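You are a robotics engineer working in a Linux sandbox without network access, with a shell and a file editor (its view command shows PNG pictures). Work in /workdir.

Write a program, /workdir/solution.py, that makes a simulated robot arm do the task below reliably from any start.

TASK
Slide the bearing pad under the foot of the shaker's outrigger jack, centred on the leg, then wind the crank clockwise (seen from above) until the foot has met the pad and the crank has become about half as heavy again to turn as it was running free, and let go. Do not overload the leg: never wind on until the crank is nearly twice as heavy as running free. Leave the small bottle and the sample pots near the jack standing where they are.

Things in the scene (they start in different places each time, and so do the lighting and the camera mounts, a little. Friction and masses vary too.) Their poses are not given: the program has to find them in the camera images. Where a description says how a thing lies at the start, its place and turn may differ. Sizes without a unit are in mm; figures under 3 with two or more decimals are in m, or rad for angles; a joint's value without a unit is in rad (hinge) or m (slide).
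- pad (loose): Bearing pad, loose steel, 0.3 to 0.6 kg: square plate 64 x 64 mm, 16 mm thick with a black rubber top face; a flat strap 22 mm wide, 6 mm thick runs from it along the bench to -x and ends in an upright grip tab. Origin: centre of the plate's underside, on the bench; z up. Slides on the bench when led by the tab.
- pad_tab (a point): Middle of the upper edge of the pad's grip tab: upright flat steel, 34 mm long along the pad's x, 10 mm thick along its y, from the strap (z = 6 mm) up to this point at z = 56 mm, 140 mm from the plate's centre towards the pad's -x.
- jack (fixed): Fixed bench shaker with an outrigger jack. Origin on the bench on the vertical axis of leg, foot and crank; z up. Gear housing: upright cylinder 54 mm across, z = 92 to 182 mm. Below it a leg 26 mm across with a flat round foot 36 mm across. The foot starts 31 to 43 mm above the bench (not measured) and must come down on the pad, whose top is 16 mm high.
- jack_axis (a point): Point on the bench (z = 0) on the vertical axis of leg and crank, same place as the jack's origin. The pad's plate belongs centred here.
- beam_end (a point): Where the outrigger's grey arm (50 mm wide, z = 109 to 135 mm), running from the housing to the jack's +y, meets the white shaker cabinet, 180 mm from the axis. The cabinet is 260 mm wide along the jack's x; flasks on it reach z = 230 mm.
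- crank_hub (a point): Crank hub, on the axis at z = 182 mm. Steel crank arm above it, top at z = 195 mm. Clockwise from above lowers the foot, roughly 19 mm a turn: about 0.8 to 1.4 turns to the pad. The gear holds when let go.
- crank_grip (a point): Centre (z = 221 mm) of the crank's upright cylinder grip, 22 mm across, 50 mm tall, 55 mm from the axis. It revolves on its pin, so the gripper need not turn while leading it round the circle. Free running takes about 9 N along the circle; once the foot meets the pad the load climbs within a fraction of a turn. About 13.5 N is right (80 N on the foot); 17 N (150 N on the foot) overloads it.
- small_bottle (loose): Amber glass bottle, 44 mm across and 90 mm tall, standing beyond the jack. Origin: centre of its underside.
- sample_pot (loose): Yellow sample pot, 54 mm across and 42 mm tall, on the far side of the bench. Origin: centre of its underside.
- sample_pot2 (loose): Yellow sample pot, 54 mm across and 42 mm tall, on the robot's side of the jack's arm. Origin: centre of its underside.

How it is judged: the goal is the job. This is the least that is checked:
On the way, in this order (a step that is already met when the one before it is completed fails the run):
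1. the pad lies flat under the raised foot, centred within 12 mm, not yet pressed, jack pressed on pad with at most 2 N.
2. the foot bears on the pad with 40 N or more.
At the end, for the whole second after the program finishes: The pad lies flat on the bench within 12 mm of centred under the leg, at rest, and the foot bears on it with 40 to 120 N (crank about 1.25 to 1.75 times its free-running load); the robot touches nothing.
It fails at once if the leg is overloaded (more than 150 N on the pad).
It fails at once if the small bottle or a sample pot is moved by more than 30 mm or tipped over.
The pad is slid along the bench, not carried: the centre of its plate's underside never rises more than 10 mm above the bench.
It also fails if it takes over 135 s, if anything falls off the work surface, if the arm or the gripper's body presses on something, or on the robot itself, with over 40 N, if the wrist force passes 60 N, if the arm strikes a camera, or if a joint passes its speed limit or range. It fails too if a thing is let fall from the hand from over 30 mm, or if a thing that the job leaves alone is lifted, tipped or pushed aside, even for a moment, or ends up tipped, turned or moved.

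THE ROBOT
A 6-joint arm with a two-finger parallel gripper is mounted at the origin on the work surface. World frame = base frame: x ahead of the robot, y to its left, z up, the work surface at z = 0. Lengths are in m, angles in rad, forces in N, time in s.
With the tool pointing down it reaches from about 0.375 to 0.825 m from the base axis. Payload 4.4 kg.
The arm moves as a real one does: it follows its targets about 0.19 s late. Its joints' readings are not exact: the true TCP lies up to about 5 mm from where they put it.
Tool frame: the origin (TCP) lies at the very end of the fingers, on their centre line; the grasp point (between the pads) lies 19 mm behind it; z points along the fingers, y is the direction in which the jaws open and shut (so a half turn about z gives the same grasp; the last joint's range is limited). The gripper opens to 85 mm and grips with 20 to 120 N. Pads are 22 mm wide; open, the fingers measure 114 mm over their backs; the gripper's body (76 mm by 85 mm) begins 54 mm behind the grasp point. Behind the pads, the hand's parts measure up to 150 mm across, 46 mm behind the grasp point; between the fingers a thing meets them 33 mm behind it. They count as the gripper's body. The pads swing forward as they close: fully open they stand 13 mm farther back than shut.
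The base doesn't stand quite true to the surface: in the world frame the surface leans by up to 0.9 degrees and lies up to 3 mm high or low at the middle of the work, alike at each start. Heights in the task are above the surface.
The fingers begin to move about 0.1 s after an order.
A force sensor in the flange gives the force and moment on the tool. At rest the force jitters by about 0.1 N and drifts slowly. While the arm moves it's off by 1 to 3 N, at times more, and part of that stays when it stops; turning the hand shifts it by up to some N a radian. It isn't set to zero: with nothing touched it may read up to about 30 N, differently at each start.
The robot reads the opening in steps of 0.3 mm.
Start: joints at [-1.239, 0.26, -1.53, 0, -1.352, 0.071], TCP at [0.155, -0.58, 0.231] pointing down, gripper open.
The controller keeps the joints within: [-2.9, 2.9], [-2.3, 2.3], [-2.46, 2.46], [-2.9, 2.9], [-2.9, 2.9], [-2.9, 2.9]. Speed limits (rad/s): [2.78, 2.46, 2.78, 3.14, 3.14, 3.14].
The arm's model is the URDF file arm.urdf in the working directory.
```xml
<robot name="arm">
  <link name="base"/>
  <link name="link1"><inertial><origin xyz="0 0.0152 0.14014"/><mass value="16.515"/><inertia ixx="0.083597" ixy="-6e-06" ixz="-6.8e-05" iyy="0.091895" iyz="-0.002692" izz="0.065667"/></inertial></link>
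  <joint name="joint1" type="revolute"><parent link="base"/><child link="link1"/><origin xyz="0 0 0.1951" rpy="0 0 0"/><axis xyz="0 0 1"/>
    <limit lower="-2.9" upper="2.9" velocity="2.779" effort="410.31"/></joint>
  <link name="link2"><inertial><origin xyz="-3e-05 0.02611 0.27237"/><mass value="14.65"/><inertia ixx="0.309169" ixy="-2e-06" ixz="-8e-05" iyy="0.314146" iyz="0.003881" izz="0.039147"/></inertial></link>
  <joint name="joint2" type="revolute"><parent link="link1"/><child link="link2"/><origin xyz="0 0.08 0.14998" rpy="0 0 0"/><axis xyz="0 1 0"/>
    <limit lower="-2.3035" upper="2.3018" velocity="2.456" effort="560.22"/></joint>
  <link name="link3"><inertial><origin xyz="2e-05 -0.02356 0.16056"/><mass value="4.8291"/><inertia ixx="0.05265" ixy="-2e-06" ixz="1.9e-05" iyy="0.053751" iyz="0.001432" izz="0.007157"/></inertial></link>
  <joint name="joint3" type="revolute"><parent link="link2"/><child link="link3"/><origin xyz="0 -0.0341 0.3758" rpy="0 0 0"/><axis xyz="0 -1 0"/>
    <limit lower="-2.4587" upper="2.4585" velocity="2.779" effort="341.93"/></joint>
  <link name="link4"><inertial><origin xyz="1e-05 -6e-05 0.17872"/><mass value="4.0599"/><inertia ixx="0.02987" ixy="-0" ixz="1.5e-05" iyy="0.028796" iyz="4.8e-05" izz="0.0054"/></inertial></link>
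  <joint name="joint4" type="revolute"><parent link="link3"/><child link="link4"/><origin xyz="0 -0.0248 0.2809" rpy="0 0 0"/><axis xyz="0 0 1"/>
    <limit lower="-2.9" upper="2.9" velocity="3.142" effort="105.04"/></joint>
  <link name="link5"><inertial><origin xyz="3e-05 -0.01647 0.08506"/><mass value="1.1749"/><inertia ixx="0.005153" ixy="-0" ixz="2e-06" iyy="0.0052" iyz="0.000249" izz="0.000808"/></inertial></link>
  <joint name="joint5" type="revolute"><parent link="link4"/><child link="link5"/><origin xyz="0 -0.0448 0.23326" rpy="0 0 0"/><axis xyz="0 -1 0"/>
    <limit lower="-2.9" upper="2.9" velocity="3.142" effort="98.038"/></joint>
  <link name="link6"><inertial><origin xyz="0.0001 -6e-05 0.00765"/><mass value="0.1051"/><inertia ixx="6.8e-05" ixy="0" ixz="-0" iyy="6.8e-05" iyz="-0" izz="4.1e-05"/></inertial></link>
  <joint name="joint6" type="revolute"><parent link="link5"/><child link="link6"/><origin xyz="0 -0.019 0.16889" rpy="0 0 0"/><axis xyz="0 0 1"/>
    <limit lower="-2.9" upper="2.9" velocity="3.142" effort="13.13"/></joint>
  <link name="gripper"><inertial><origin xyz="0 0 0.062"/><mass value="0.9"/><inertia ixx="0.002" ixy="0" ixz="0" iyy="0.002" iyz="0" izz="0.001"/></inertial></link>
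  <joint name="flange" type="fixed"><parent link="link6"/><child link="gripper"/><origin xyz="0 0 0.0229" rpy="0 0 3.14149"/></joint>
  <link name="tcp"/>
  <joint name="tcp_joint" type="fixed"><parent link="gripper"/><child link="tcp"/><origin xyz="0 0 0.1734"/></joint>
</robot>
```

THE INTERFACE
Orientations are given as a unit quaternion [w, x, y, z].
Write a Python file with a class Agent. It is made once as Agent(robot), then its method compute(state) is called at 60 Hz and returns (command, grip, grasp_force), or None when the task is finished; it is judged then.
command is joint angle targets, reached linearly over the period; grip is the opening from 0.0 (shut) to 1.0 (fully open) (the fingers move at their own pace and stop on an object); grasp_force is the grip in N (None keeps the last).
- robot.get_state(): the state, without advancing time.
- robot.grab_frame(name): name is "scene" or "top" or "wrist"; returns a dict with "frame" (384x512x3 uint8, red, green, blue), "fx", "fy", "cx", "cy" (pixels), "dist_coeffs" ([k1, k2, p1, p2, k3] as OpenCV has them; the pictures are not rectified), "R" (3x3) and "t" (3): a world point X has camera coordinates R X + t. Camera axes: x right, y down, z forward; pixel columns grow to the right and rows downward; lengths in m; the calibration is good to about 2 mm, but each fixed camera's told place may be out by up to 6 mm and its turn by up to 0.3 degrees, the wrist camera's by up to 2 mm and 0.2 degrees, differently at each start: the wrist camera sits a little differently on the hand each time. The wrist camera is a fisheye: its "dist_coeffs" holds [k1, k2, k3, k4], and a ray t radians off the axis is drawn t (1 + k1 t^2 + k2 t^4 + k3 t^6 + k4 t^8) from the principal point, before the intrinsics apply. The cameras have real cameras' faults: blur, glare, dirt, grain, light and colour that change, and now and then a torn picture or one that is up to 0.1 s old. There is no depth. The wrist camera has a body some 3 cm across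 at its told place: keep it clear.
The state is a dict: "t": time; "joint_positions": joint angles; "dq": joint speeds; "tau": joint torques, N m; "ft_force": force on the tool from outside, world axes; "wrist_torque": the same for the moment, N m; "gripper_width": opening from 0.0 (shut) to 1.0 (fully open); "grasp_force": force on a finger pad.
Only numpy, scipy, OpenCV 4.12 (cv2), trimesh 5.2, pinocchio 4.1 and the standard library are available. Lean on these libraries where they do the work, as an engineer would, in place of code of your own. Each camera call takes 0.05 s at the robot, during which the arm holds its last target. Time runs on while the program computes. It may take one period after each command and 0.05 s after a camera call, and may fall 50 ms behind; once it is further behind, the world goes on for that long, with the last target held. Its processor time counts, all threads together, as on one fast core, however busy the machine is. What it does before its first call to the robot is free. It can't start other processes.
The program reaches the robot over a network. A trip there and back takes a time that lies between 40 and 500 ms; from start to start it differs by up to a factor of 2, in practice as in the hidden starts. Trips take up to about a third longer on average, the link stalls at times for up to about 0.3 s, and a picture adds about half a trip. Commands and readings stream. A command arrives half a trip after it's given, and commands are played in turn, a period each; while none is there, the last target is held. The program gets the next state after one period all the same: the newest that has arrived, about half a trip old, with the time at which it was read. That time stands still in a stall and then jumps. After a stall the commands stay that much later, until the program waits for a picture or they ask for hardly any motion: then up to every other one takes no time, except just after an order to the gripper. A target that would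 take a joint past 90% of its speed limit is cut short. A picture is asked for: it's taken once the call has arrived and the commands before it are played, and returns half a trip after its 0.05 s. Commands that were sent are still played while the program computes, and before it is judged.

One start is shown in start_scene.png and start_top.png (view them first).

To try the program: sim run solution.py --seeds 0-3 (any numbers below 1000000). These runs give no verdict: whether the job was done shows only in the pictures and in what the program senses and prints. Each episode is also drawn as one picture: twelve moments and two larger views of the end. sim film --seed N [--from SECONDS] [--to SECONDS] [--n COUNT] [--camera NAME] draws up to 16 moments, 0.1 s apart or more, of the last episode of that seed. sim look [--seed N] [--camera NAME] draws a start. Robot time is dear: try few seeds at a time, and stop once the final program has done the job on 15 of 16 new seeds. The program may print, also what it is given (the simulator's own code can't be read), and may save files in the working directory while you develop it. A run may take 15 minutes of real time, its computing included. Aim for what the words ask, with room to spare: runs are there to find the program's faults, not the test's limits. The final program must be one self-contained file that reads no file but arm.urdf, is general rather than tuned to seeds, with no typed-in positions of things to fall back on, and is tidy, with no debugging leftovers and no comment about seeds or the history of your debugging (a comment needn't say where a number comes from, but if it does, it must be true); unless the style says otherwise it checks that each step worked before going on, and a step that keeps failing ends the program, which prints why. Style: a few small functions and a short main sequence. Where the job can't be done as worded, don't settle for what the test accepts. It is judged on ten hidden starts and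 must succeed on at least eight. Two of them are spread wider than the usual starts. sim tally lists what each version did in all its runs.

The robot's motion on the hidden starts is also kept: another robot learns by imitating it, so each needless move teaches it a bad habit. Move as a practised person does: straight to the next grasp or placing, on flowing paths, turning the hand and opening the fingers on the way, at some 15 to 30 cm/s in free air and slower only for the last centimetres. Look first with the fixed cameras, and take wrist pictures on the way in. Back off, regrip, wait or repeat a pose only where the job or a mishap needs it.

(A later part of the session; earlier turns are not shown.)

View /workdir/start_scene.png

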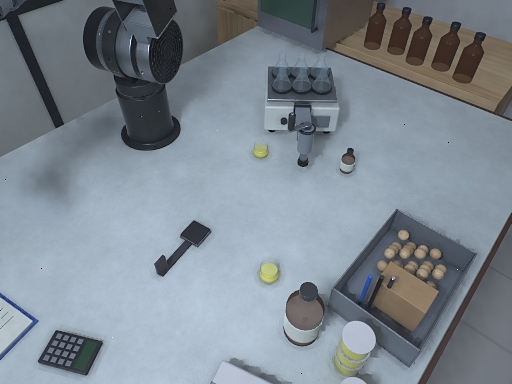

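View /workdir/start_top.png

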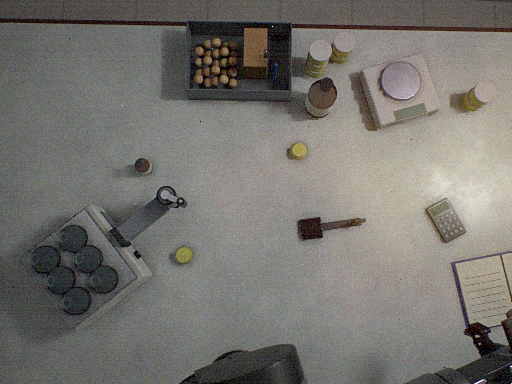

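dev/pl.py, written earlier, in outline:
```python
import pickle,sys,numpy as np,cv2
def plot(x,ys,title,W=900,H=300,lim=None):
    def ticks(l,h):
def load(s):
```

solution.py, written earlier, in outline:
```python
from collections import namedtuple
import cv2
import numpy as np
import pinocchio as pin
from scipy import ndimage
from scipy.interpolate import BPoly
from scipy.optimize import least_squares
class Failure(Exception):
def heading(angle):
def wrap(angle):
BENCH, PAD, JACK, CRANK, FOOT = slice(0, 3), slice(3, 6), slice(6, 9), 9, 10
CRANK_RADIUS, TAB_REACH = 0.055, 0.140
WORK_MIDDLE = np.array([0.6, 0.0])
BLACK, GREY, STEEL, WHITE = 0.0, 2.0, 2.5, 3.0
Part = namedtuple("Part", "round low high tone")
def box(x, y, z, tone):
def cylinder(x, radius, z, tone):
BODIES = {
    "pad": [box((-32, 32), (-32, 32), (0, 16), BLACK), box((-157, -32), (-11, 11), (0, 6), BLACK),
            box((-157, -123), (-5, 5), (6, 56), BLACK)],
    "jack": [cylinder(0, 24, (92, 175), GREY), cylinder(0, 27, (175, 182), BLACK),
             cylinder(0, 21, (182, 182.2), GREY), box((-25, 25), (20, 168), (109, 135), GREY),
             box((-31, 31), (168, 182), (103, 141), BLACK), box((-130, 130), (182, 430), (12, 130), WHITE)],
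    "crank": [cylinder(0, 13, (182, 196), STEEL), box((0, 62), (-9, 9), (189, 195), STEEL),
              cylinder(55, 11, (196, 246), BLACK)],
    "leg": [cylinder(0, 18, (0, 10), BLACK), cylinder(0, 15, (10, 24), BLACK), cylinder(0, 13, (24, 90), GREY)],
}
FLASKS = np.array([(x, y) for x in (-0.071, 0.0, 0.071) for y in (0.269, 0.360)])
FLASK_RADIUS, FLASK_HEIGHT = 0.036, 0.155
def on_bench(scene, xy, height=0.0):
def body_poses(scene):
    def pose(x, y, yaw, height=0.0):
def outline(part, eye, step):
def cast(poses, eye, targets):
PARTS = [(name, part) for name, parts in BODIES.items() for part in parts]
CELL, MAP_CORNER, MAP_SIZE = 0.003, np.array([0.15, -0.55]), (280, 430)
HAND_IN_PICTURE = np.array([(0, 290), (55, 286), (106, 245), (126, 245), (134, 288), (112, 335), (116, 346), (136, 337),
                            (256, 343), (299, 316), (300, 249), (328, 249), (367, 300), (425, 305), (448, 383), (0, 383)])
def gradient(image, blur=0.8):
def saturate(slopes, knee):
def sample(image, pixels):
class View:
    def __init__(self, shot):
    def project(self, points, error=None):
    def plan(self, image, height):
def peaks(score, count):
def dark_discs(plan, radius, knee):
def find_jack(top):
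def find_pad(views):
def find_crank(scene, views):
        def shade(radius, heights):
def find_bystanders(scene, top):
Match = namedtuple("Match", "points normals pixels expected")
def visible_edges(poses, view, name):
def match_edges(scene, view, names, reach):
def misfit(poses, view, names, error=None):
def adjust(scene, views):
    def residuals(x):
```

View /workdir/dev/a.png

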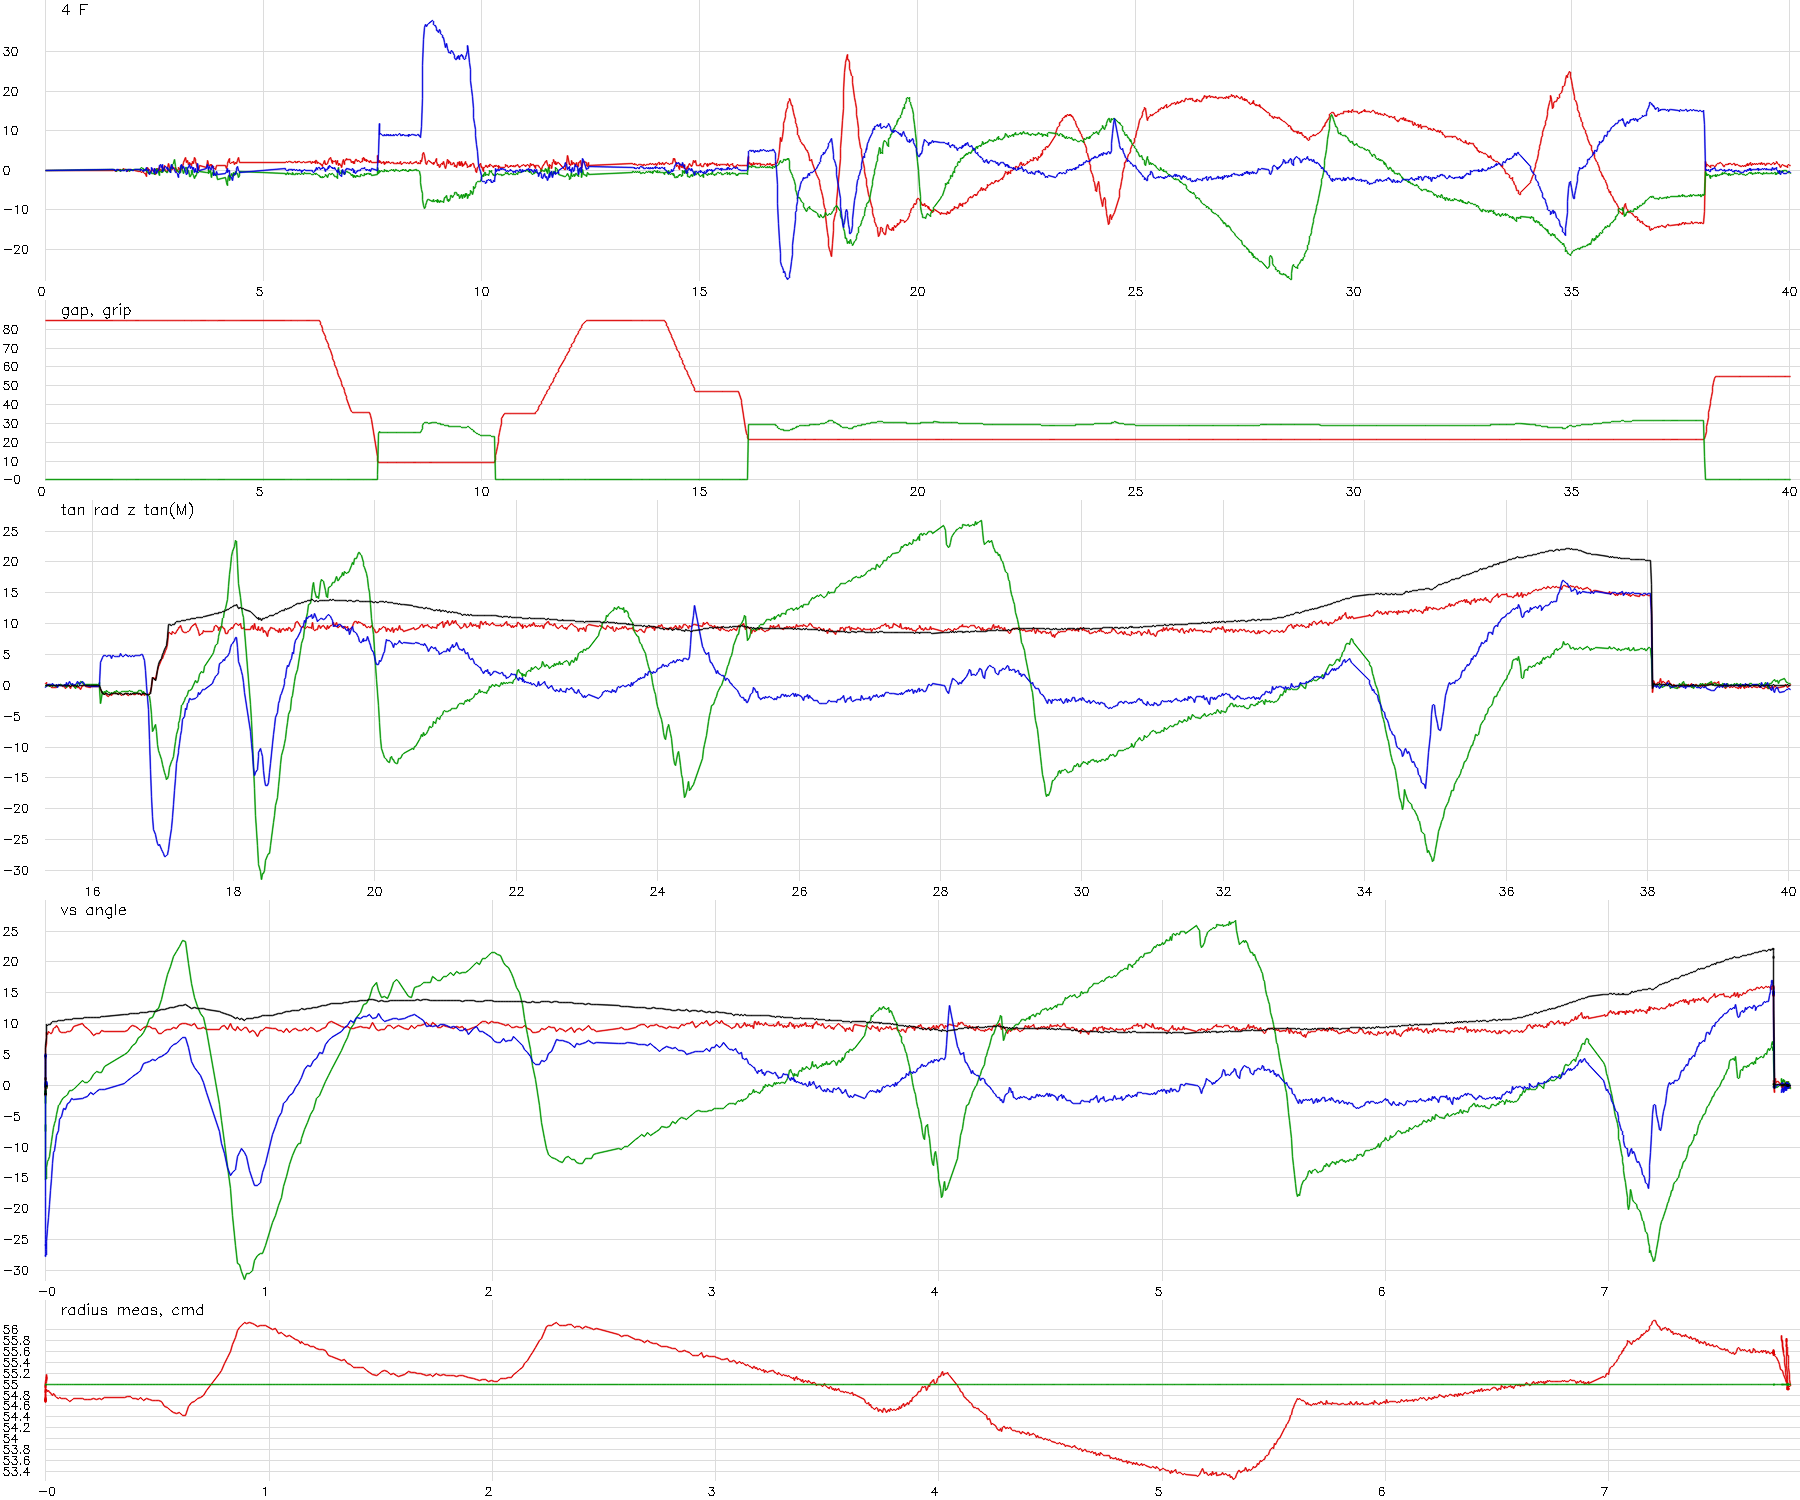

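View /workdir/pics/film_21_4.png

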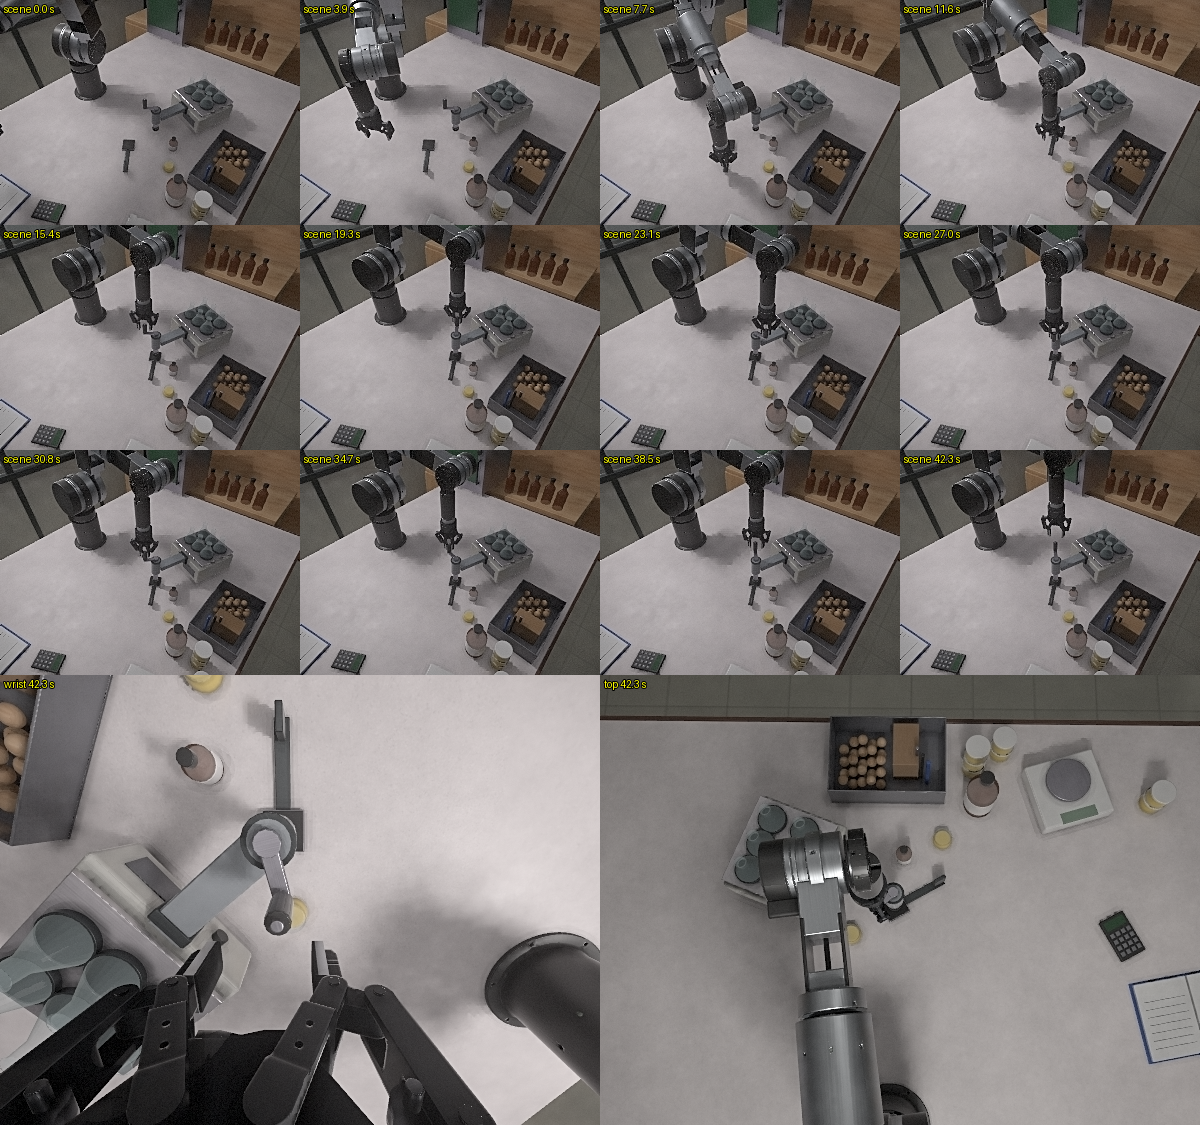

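```bash
cd /workdir; cat > dev/integ.py <<'E'
from pl import *
import pinocchio as pin
sys.path.insert(0,'.')
from scipy.interpolate import CubicSpline
from scipy.ndimage import median_filter
d=load(sys.argv[1]);S_=pickle.load(open(f'dev/data/r{sys.argv[1]}.pkl','rb'))
if 'out' in S_: sent=np.array(S_['out']+S_['out'][-1:])
else:
    from solution import FrictionLead
    L=FrictionLead();sent=d['qc']+np.array([L(s).copy() for s in np.diff(d['qc'],axis=0,prepend=d['qc'][:1])])
m=pin.buildModelFromUrdf('arm.urdf');D=m.createData()
i=np.nonzero([p=='job/wind' for p in d['ph']])[0][60:];k=np.arange(len(sent));S=CubicSpline(k,sent)
Kp=np.array([5850,8050,4850,1400,1400,400])
t=d['t'][i];off=median_filter(i-t*60,241);kk=t*60+off-float(sys.argv[2])*60
e=S(kk)-d['q'][i];g=np.array([pin.computeGeneralizedGravity(m,D,q).copy() for q in d['q'][i]])
ext=np.array([pin.computeFrameJacobian(m,D,d['q'][j],m.getFrameId('gripper'),pin.LOCAL_WORLD_ALIGNED).T@np.r_[d['F'][j]-d['F'][0],d['M'][j]-d['M'][0]] for j in i])
T=d['tau'][i]-g
cv2.imwrite('dev/a.png',np.vstack([plot(t,[T[:,j],Kp[j]*e[:,j],T[:,j]-Kp[j]*e[:,j],T[:,j]+ext[:,j],d['dq'][i,j]*200],f'j{j+1} red tau-g, green Kp e, blue rest, black friction, dq',1800,300) for j in (0,1,2,3,4)]))
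E
python dev/integ.py 4 0.75
```

View /workdir/dev/a.png

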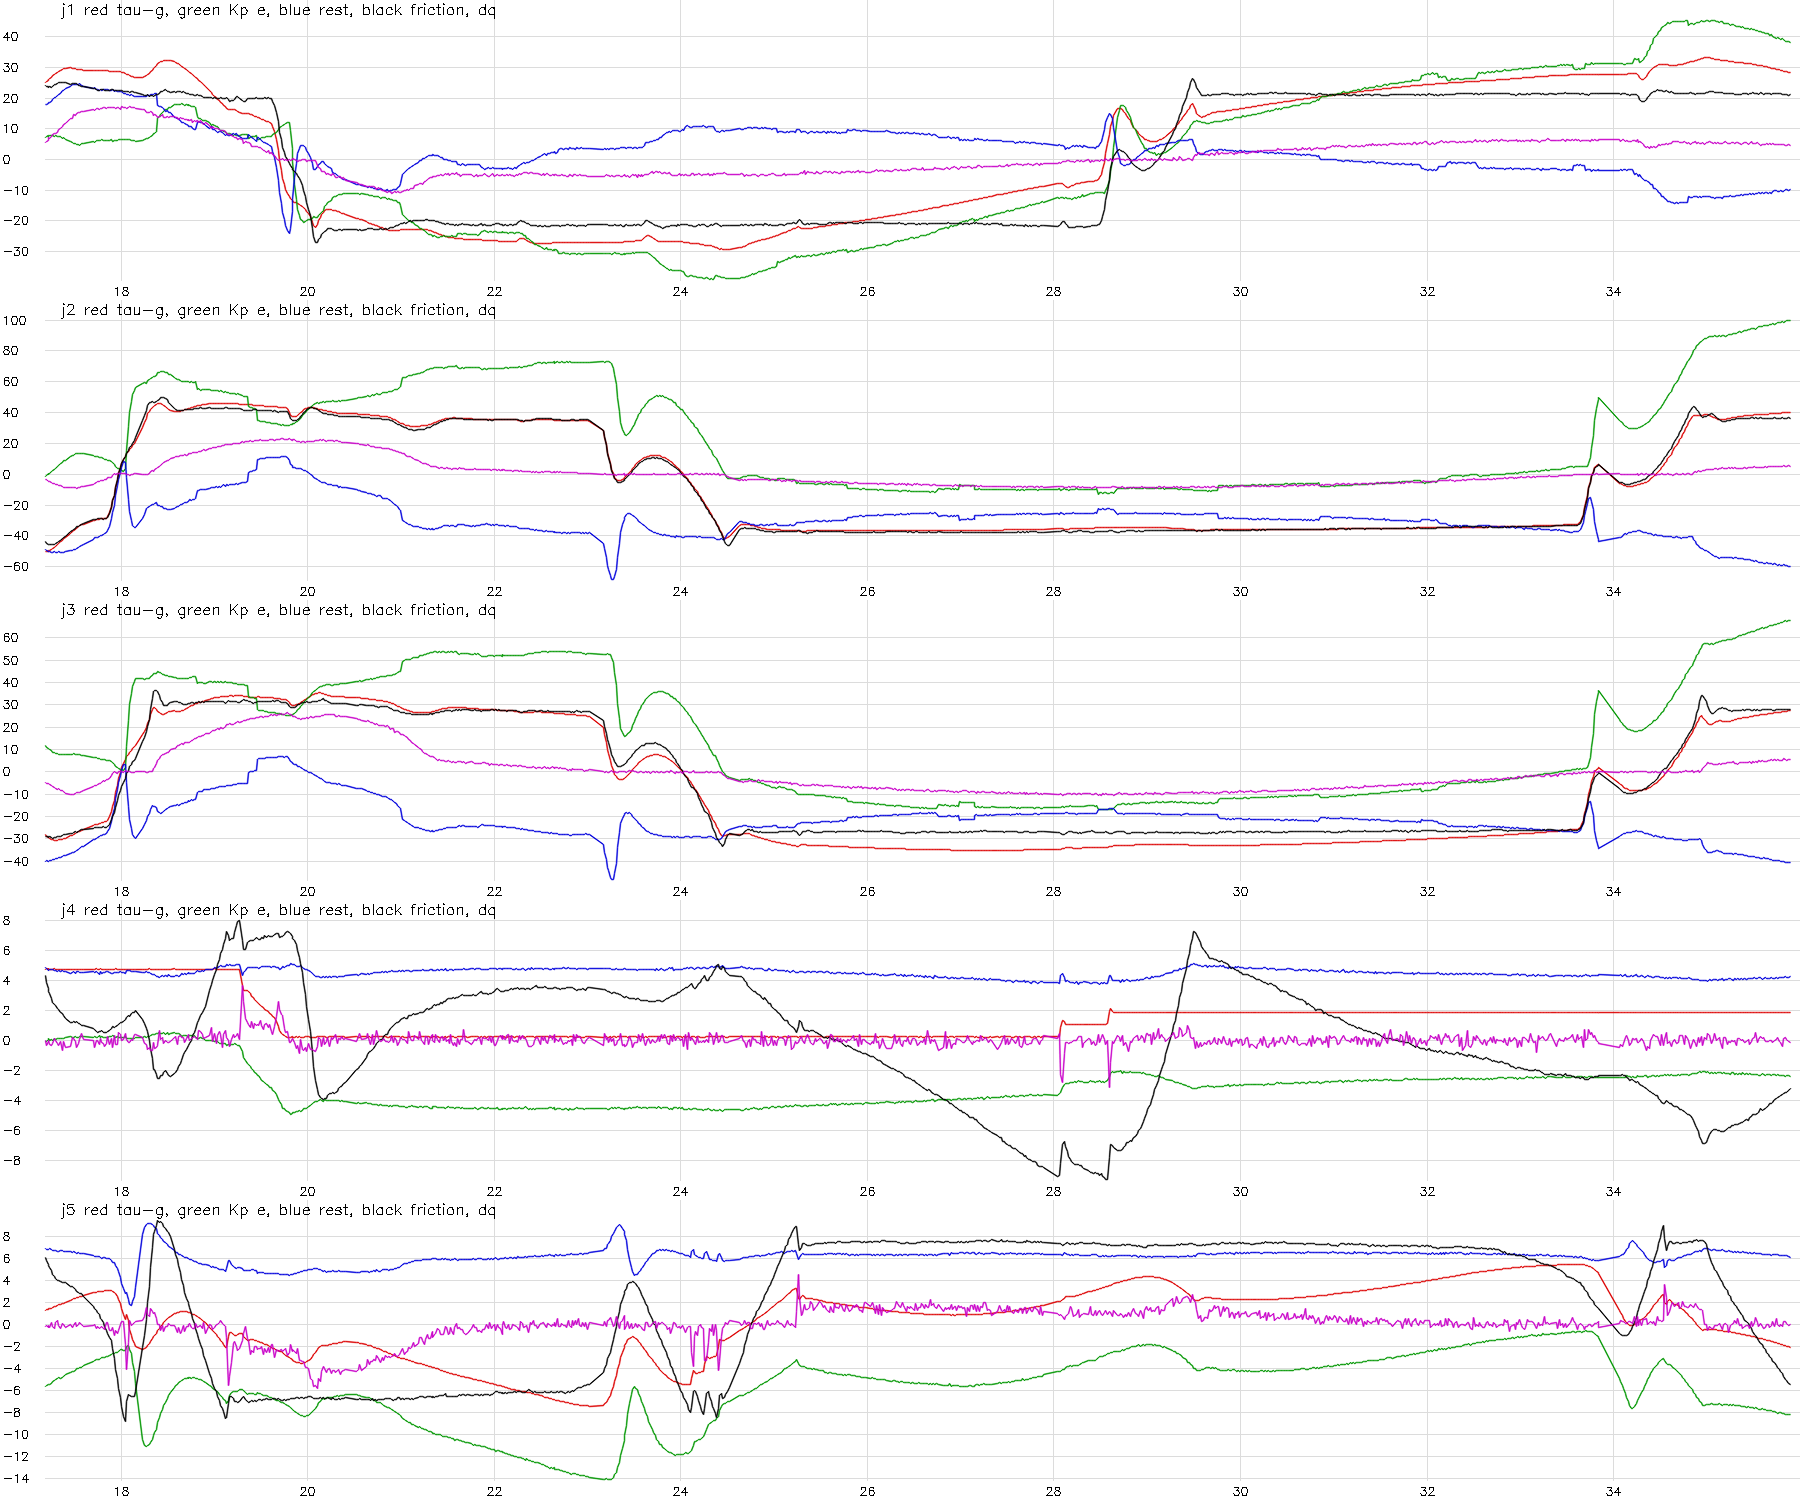

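```bash
cd /workdir; cat > dev/frz.py <<'E'
from pl import *
import pinocchio as pin
d=load(sys.argv[1]);m=pin.buildModelFromUrdf('arm.urdf');D=m.createData()
a,b,n=map(float,sys.argv[2:5])
for k in np.nonzero((d['t']>a)&(d['t']<b))[0][::int(n)]: print(round(d['t'][k],2),(d['tau'][k]-pin.computeGeneralizedGravity(m,D,d['q'][k])).round(2),((d['qc'][k]-d['q'][k])*1e3).round(1),(d['F'][k]-d['F'][0]).round(0),round(d['gf'][k]))
E
python dev/frz.py 4 7.1 10.8 4; echo;python dev/frz.py 4 15 17.2 5; echo; python dev/frz.py 4 37.5 38.8 5
```

```text
7.11 [-19.23  13.22 -24.53  -5.77   6.46  -0.64] [ 0.1 14.2 -4.5 -0.1 21.9  0.1] [ 2. -1. -1.] 0
7.12 [-19.21  13.63 -24.46  -5.77   6.45  -0.63] [ 0.1 12.8 -4.  -0.1 19.8  0.2] [ 3. -2. -1.] 0
7.19 [-19.09  15.77 -24.27  -5.81   6.41  -0.61] [ 0.1  8.  -2.5 -0.  12.5  0.1] [ 2. -2. -0.] 0
7.26 [-18.96  18.58 -24.4   -5.83   6.37  -0.59] [ 0.1  4.7 -1.5 -0.1  7.3  0.2] [ 2. -1.  0.] 0
7.3 [-18.87  20.35 -24.63  -5.84   6.36  -0.59] [ 0.1  3.5 -1.1 -0.1  5.1  0.1] [ 3. -1.  0.] 0
7.32 [-18.85  21.36 -24.76  -5.87   6.36  -0.58] [ 0.1  3.1 -0.9 -0.1  4.4  0.2] [ 3. -1.  1.] 0
7.38 [-18.71  26.68 -25.43  -5.88   6.4   -0.57] [ 0.1  2.1 -0.7 -0.1  2.3  0.1] [ 2. -1. -0.] 0
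7.45 [-18.58  32.29 -26.08  -5.92   6.42  -0.56] [ 0.1  1.9 -0.5 -0.1  1.2  0.1] [ 2. -1.  0.] 0
7.63 [-18.19  42.55 -26.51  -5.98   6.54  -0.53] [ 0.1  1.9 -0.3 -0.2  0.1  0.1] [4. 1. 1.] 3
7.69 [-18.12  44.56 -27.13  -5.47   6.65  -0.51] [ 0.1  1.9 -0.3  0.3  0.2  0.2] [ 2. -0.  9.] 25
7.76 [-18.12  44.64 -27.16  -5.45   6.74  -0.5 ] [ 0.   1.8 -0.3  0.2  0.   0.2] [ 2. -0.  9.] 25
7.82 [-18.12  44.67 -27.17  -5.46   6.75  -0.51] [ 0.1  1.  -0.1  0.3 -1.   0.2] [ 2. -0.  9.] 25
7.9 [-18.11  44.68 -27.17  -5.45   6.77  -0.51] [ 0.2 -0.5  0.1  0.3 -2.6  0.4] [2. 0. 9.] 25
7.97 [-18.12  44.7  -27.17  -5.45   6.79  -0.51] [ 1.4 -2.  -0.2  0.3 -3.9  2.3] [ 2. -0.  9.] 25
8.03 [-18.11  44.69 -27.18  -5.46   6.79  -0.5 ] [ 4.6 -3.3 -1.5  0.3 -3.9  7.6] [2. 0. 9.] 25
8.12 [-18.13  44.69 -27.18  -5.46   6.78  -0.52] [10.5 -5.  -4.1  0.3 -3.1 17.3] [ 2. -0.  9.] 25
8.19 [-18.1   44.69 -27.17  -5.46   6.8   -0.5 ] [19.3 -7.4 -7.7  0.3 -1.8 31.7] [2. 0. 9.] 25
8.23 [-18.11  44.5  -27.16  -5.46   6.78  -0.5 ] [ 30.7 -10.4 -12.2   0.3  -0.3  50.3] [ 2. -0.  9.] 25
8.26 [-18.12  40.95 -26.63  -5.46   6.49  -0.52] [ 44.  -13.5 -17.    0.3   1.3  72.1] [2. 0. 9.] 25
8.32 [-18.12  17.19 -15.99  -5.47   3.8   -0.5 ] [ 58.1 -16.6 -21.6   0.3   2.9  95.1] [2. 0. 9.] 25
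8.39 [-16.02  -1.24  -3.43  -5.46   0.48  -0.49] [ 72.2 -19.4 -25.8   0.3   4.4 118.2] [2. 0. 9.] 25
8.52 [ 13.79 -16.79 -17.38  -5.46  -3.5    0.35] [ 86.4 -21.8 -29.5   0.3   5.7 141.4] [ 2. -0.  9.] 25
8.59 [ 26.81 -19.89 -32.73  -5.47  -2.56   1.04] [100.7 -24.  -32.9   0.3   6.9 164.3] [ 2. -0.  9.] 25
8.61 [ 28.93 -20.82 -36.46  -5.47  -1.76   0.97] [114.9 -25.8 -35.7   0.3   7.8 186.7] [ 2. -2.  8.] 25
8.63 [ 31.92 -22.66 -39.03  -5.46  -0.35   0.91] [128.9 -27.4 -38.    0.4   8.7 208.3] [ 2. -5. 11.] 26
8.7 [ 38.68 -25.58 -46.1   -1.52   3.52   1.07] [141.3 -28.3 -39.1   2.3   9.4 225.9] [  4. -10.  36.] 30
8.77 [ 31.23 -18.55 -46.96  -1.37   6.52   1.01] [151.5 -28.2 -39.    3.2  10.  240.8] [ 2. -7. 37.] 30
8.92 [ 41.8  -16.84 -46.53  -1.36   6.09   1.14] [151.8 -25.  -34.2   3.3   7.7 238.7] [ 1. -8. 37.] 30
8.98 [ 40.38 -17.17 -46.12  -1.36   6.14   1.13] [155.5 -23.2 -31.4   3.3   7.1 243.2] [ 2. -8. 35.] 30
9.02 [ 37.72 -16.47 -45.2   -1.37   6.15   1.09] [160.6 -21.7 -29.1   3.3   6.7 251.2] [ 1. -8. 35.] 30
9.09 [ 33.6  -14.83 -43.16  -1.37   6.18   1.06] [158.7 -19.  -25.1   3.2   5.9 248.1] [ 2. -8. 34.] 30
9.16 [ 30.98 -13.55 -41.19  -1.36   6.2    1.06] [154.2 -16.1 -20.8   3.2   5.1 241. ] [ 1. -7. 32.] 29
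9.24 [ 29.66 -12.97 -39.56  -1.36   6.26   1.01] [144.  -12.9 -15.8   3.2   4.  224.8] [ 2. -8. 30.] 29
9.31 [ 29.37 -13.11 -38.84  -1.37   6.28   1.02] [135.3 -10.6 -12.2   3.2   3.1 210.9] [ 1. -6. 30.] 28
9.38 [ 23.87 -12.75 -37.85  -1.37   6.27   0.95] [123.4  -8.5  -8.9   3.2   2.3 191.8] [ 1. -6. 29.] 28
9.45 [ 28.06 -13.5  -37.78  -1.37   6.32   0.99] [112.4  -7.   -6.5   3.2   1.6 174.2] [ 2. -7. 29.] 28
9.52 [ 30.64 -14.16 -37.85  -1.38   6.33   0.99] [100.3  -5.9  -4.7   3.2   1.  154.1] [ 2. -7. 28.] 28
9.58 [ 29.56 -14.35 -37.6   -1.37   6.34   0.98] [ 87.2  -5.1  -3.3   3.2   0.5 132.5] [ 2. -7. 29.] 28
9.65 [ 26.73 -12.36 -37.12  -1.37   6.36   0.95] [ 73.8  -4.6  -2.3   3.2   0.2 110.8] [ 2. -7. 28.] 28
9.72 [ 23.93   4.17 -31.48  -1.37   6.39   0.93] [60.7 -4.4 -1.8  3.2 -0.1 90.1] [ 1. -6. 30.] 28
9.78 [ 20.98  19.49 -18.44  -1.36   6.23   0.88] [48.6 -4.5 -1.8  3.1 -0.1 71. ] [ 1. -5. 21.] 27
9.85 [ 18.24  23.24 -11.72  -1.36   4.53   0.84] [37.8 -4.5 -1.7  3.1 -0.1 54. ] [ 1. -5. 12.] 26
9.92 [ 16.1   20.3  -11.02  -1.36   1.99   0.77] [28.6 -4.6 -1.6  3.1 -0.2 39.6] [ 1. -3.  5.] 25
10.0 [ 18.51  11.38 -11.88  -0.47  -0.84   0.74] [19.5 -4.6 -1.6  3.  -0.1 24.9] [ 1. -2. -1.] 24
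10.07 [ 17.43   2.38 -12.62   0.75  -2.52   0.74] [13.5 -4.6 -1.5  3.  -0.2 16. ] [ 1. -2. -3.] 23
10.12 [ 15.88  -4.33 -13.5    1.64  -3.28   0.72] [ 9.7 -4.6 -1.6  3.  -0.1 11.1] [ 1. -1. -3.] 23
10.18 [ 15.36 -12.76 -14.45   2.85  -4.08   0.73] [ 6.  -4.6 -1.5  3.  -0.2  6.6] [ 1. -1. -3.] 23
10.25 [ 16.82 -22.01 -16.08   4.04  -4.49   0.74] [ 3.6 -4.6 -1.6  3.  -0.1  3.8] [ 1. -1. -3.] 23
10.29 [ 17.96 -27.98 -17.27   4.78  -4.59   0.74] [ 2.6 -4.6 -1.6  3.  -0.2  2.8] [ 1. -1. -3.] 23
10.36 [ 19.53 -37.58 -19.26   5.98  -4.67   0.69] [ 1.7 -4.7 -1.6  3.  -0.2  1.5] [ 1. -1. -0.] 0
10.42 [ 20.65 -45.79 -21.32   7.17  -4.66   0.71] [ 1.2 -6.  -1.3  3.  -1.9  0.9] [ 1. -1. -0.] 0
10.53 [ 21.4  -42.63 -24.7    6.02  -4.62   0.71] [ 0.8 -9.4 -0.3  1.6 -7.4  0.3] [ 1. -1.  0.] 0
10.6 [ 21.33 -37.29 -26.79   6.31  -4.61   0.71] [  0.6 -16.8   1.8   1.  -18.1   0.3] [ 1. -1. -0.] 0
10.67 [ 21.28 -32.65 -28.87   6.38  -4.61   0.71] [  0.4 -28.7   5.5   0.8 -34.9   0.1] [ 1. -1. -0.] 0
10.7 [ 21.26 -31.15 -29.91   6.36  -4.63   0.72] [  0.3 -45.1  11.3   0.7 -57.5   0.1] [ 1. -1. -0.] 0
10.77 [ 21.23 -30.08 -31.99   6.35  -4.66   0.7 ] [  0.2 -63.6  19.3   0.5 -84.7   0.2] [ 1. -1. -0.] 0

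15.01 [ 16.84  -0.41 -21.93   5.45   6.44   0.57] [ -0.3   1.5 -11.4  -0.1  18.1  -0.3] [ 1. -1. -0.] 0
15.09 [ 16.15   0.46 -20.83   5.43   6.38   0.52] [-0.3 -2.3 -5.9 -0.1  9.9 -0.3] [ 1. -2. -1.] 0
15.17 [ 15.52   5.16 -21.66   5.4    6.39   0.49] [-0.4 -2.8 -3.  -0.1  5.2 -0.3] [ 1. -1. -0.] 0
15.25 [ 14.84  -2.62 -24.07   5.36   6.41   0.46] [-0.3 -2.8 -1.6 -0.   2.5 -0.2] [ 2. -1. -0.] 0
15.33 [ 14.16 -10.43 -26.12   5.34   6.45   0.41] [-0.4 -2.8 -1.1 -0.   1.1 -0.3] [ 2. -1. -0.] 0
15.39 [ 13.68 -15.79 -26.79   5.32   6.45   0.38] [-0.3 -2.8 -1.  -0.   0.6 -0.3] [ 2. -1.  0.] 0
15.48 [ 12.99 -23.3  -26.8    5.31   6.49   0.35] [-0.4 -2.8 -0.8 -0.   0.3 -0.3] [ 1. -1.  0.] 0
15.58 [ 12.16 -32.3  -26.38   5.27   6.48   0.32] [-0.4 -2.8 -0.4 -0.   0.1 -0.3] [ 1. -1.  0.] 0
15.66 [ 11.48 -39.71 -26.28   5.24   6.5    0.27] [-0.3 -2.8 -0.2 -0.1  0.1 -0.3] [ 1. -1.  0.] 0
15.72 [ 10.92 -42.54 -26.27   5.22   6.48   0.24] [-0.4 -2.7 -0.1 -0.1  0.  -0.2] [ 1. -1.  0.] 0
15.79 [ 10.38 -39.41 -26.32   5.19   6.49   0.21] [-0.3 -2.2 -0.1 -0.1  0.1 -0.3] [ 1. -1.  1.] 0
15.88 [  9.7  -34.1  -26.48   5.17   6.5    0.17] [-0.3 -1.2 -0.  -0.   0.  -0.3] [ 1. -1.  1.] 0
15.98 [  8.8  -30.   -26.6    5.13   6.49   0.14] [-0.3  0.  -0.1 -0.   0.  -0.3] [ 1. -1. -0.] 0
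16.09 [  7.89 -31.41 -26.74   5.11   6.48   0.08] [-0.4  0.5 -0.  -0.1  0.  -0.3] [ 1. -1. -0.] 0
16.16 [  7.33 -31.63 -26.87   5.07   6.19   0.05] [-0.4  0.5 -0.1 -0.  -0.2 -0.2] [2. 1. 5.] 29
16.24 [  6.63 -31.65 -27.03   5.03   6.21   0.02] [-0.2  0.3 -0.3 -0.1 -0.2 -0.1] [1. 1. 5.] 29
16.32 [  6.   -31.65 -27.18   5.01   6.19  -0.02] [ 0.7 -0.6 -1.2 -0.1 -0.1  0.7] [2. 1. 5.] 29
16.4 [  5.29 -31.65 -27.33   4.98   6.2   -0.05] [ 2.3 -2.3 -3.  -0.1  0.   2.3] [2. 1. 5.] 29
16.51 [  4.39 -31.64 -27.55   4.94   6.19  -0.1 ] [ 4.6 -4.6 -5.5 -0.1  0.1  4.7] [1. 1. 5.] 29
16.59 [  3.67 -31.65 -27.7    4.9    6.2   -0.14] [ 7.8 -7.4 -8.5 -0.1  0.3  7.8] [2. 1. 5.] 29
16.68 [  2.97 -31.64 -27.87   4.88   6.19  -0.18] [ 11.8 -10.8 -12.1  -0.1   0.5  11.9] [1. 0. 5.] 29
16.76 [  2.87 -45.85 -28.47   4.84   6.15  -0.19] [ 16.7 -14.3 -15.9  -0.1   0.8  16.7] [2. 1. 3.] 29
16.84 [  5.36 -51.71 -26.45   4.8    6.08  -0.13] [ 22.5 -17.  -19.6  -0.2   0.9  22.7] [  5.   2. -18.] 27
16.92 [ 12.1  -46.13 -19.49   4.76   3.65   0.16] [ 29.2 -18.6 -21.5  -0.2  -0.4  29.4] [ 11.   3. -25.] 27
17.01 [ 19.5  -42.16 -19.01   4.76   1.84   0.56] [ 36.1 -19.9 -22.9  -0.2  -1.8  36.2] [ 15.   3. -27.] 26
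17.05 [ 24.21 -43.33 -20.98   4.76   1.28   0.84] [ 43.  -21.6 -24.6  -0.2  -2.2  43.1] [ 17.   3. -27.] 26
17.13 [ 24.71 -48.35 -25.68   4.76   1.12   0.73] [ 49.1 -22.2 -25.   -0.1  -2.6  48.2] [ 16.  -1. -21.] 27

37.51 [23.87 36.61 27.41  1.87 -0.39  0.66] [ 3.4  9.4 11.4 -1.8 -4.4  1.9] [-14.  -7.  15.] 32
37.59 [23.88 36.62 27.43  1.87 -0.39  0.66] [ 3.5  9.4 11.3 -1.9 -4.4  1.9] [-14.  -6.  15.] 32
37.68 [23.88 36.62 27.41  1.87 -0.38  0.65] [ 3.5  9.4 11.3 -1.9 -4.4  1.9] [-14.  -6.  15.] 32
37.77 [23.88 36.63 27.41  1.87 -0.38  0.66] [ 3.4  9.4 11.3 -1.9 -4.4  1.9] [-13.  -6.  15.] 32
37.91 [23.88 36.62 27.41  1.85 -0.38  0.66] [ 3.5  9.5 11.3 -1.9 -4.4  1.9] [-14.  -7.  15.] 32
37.99 [23.88 36.6  27.41  1.88 -0.38  0.66] [ 3.4  9.4 11.4 -1.8 -4.4  1.9] [-13.  -7.  15.] 32
38.08 [23.87 36.62 27.4   1.88 -0.37  0.66] [ 3.4  9.4 11.3 -2.  -4.8  1.9] [ 2. -0. -0.] 0
38.16 [25.51 47.87 35.4   1.27 -1.71  0.82] [ 3.4  9.3 11.2 -2.  -4.7  2. ] [ 1. -1. -0.] 0
38.2 [23.32 50.4  35.41  0.79 -2.84  0.78] [ 3.   8.8 10.4 -2.  -4.8  1.7] [ 1. -1.  0.] 0
38.28 [20.51 44.68 28.35 -0.21 -5.06  0.72] [ 1.9  6.8  7.1 -2.  -4.8  1. ] [ 1. -1.  1.] 0
38.37 [19.82 33.7  22.76 -1.21 -7.28  0.87] [ 1.   3.9  3.5 -2.  -4.8  1. ] [ 2. -1.  0.] 0
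38.49 [20.41 24.36 24.23 -2.69 -6.26  0.68] [ 0.2  0.4  1.1 -2.  -2.4  0.2] [ 1. -1. -0.] 0
38.58 [20.77 26.69 26.94 -3.77 -6.46  0.71] [ 0.2 -0.5  1.  -2.  -1.6  0.3] [ 1. -1. -0.] 0
38.67 [20.88 28.42 28.6  -4.78 -6.44  0.74] [ 0.1 -0.6  1.1 -2.  -1.2  0.2] [ 2. -1.  0.] 0
38.75 [20.9  28.43 30.26 -5.76 -6.45  0.78] [ 0.1 -0.6  1.  -2.  -0.8  0.3] [ 1. -1. -0.] 0
```

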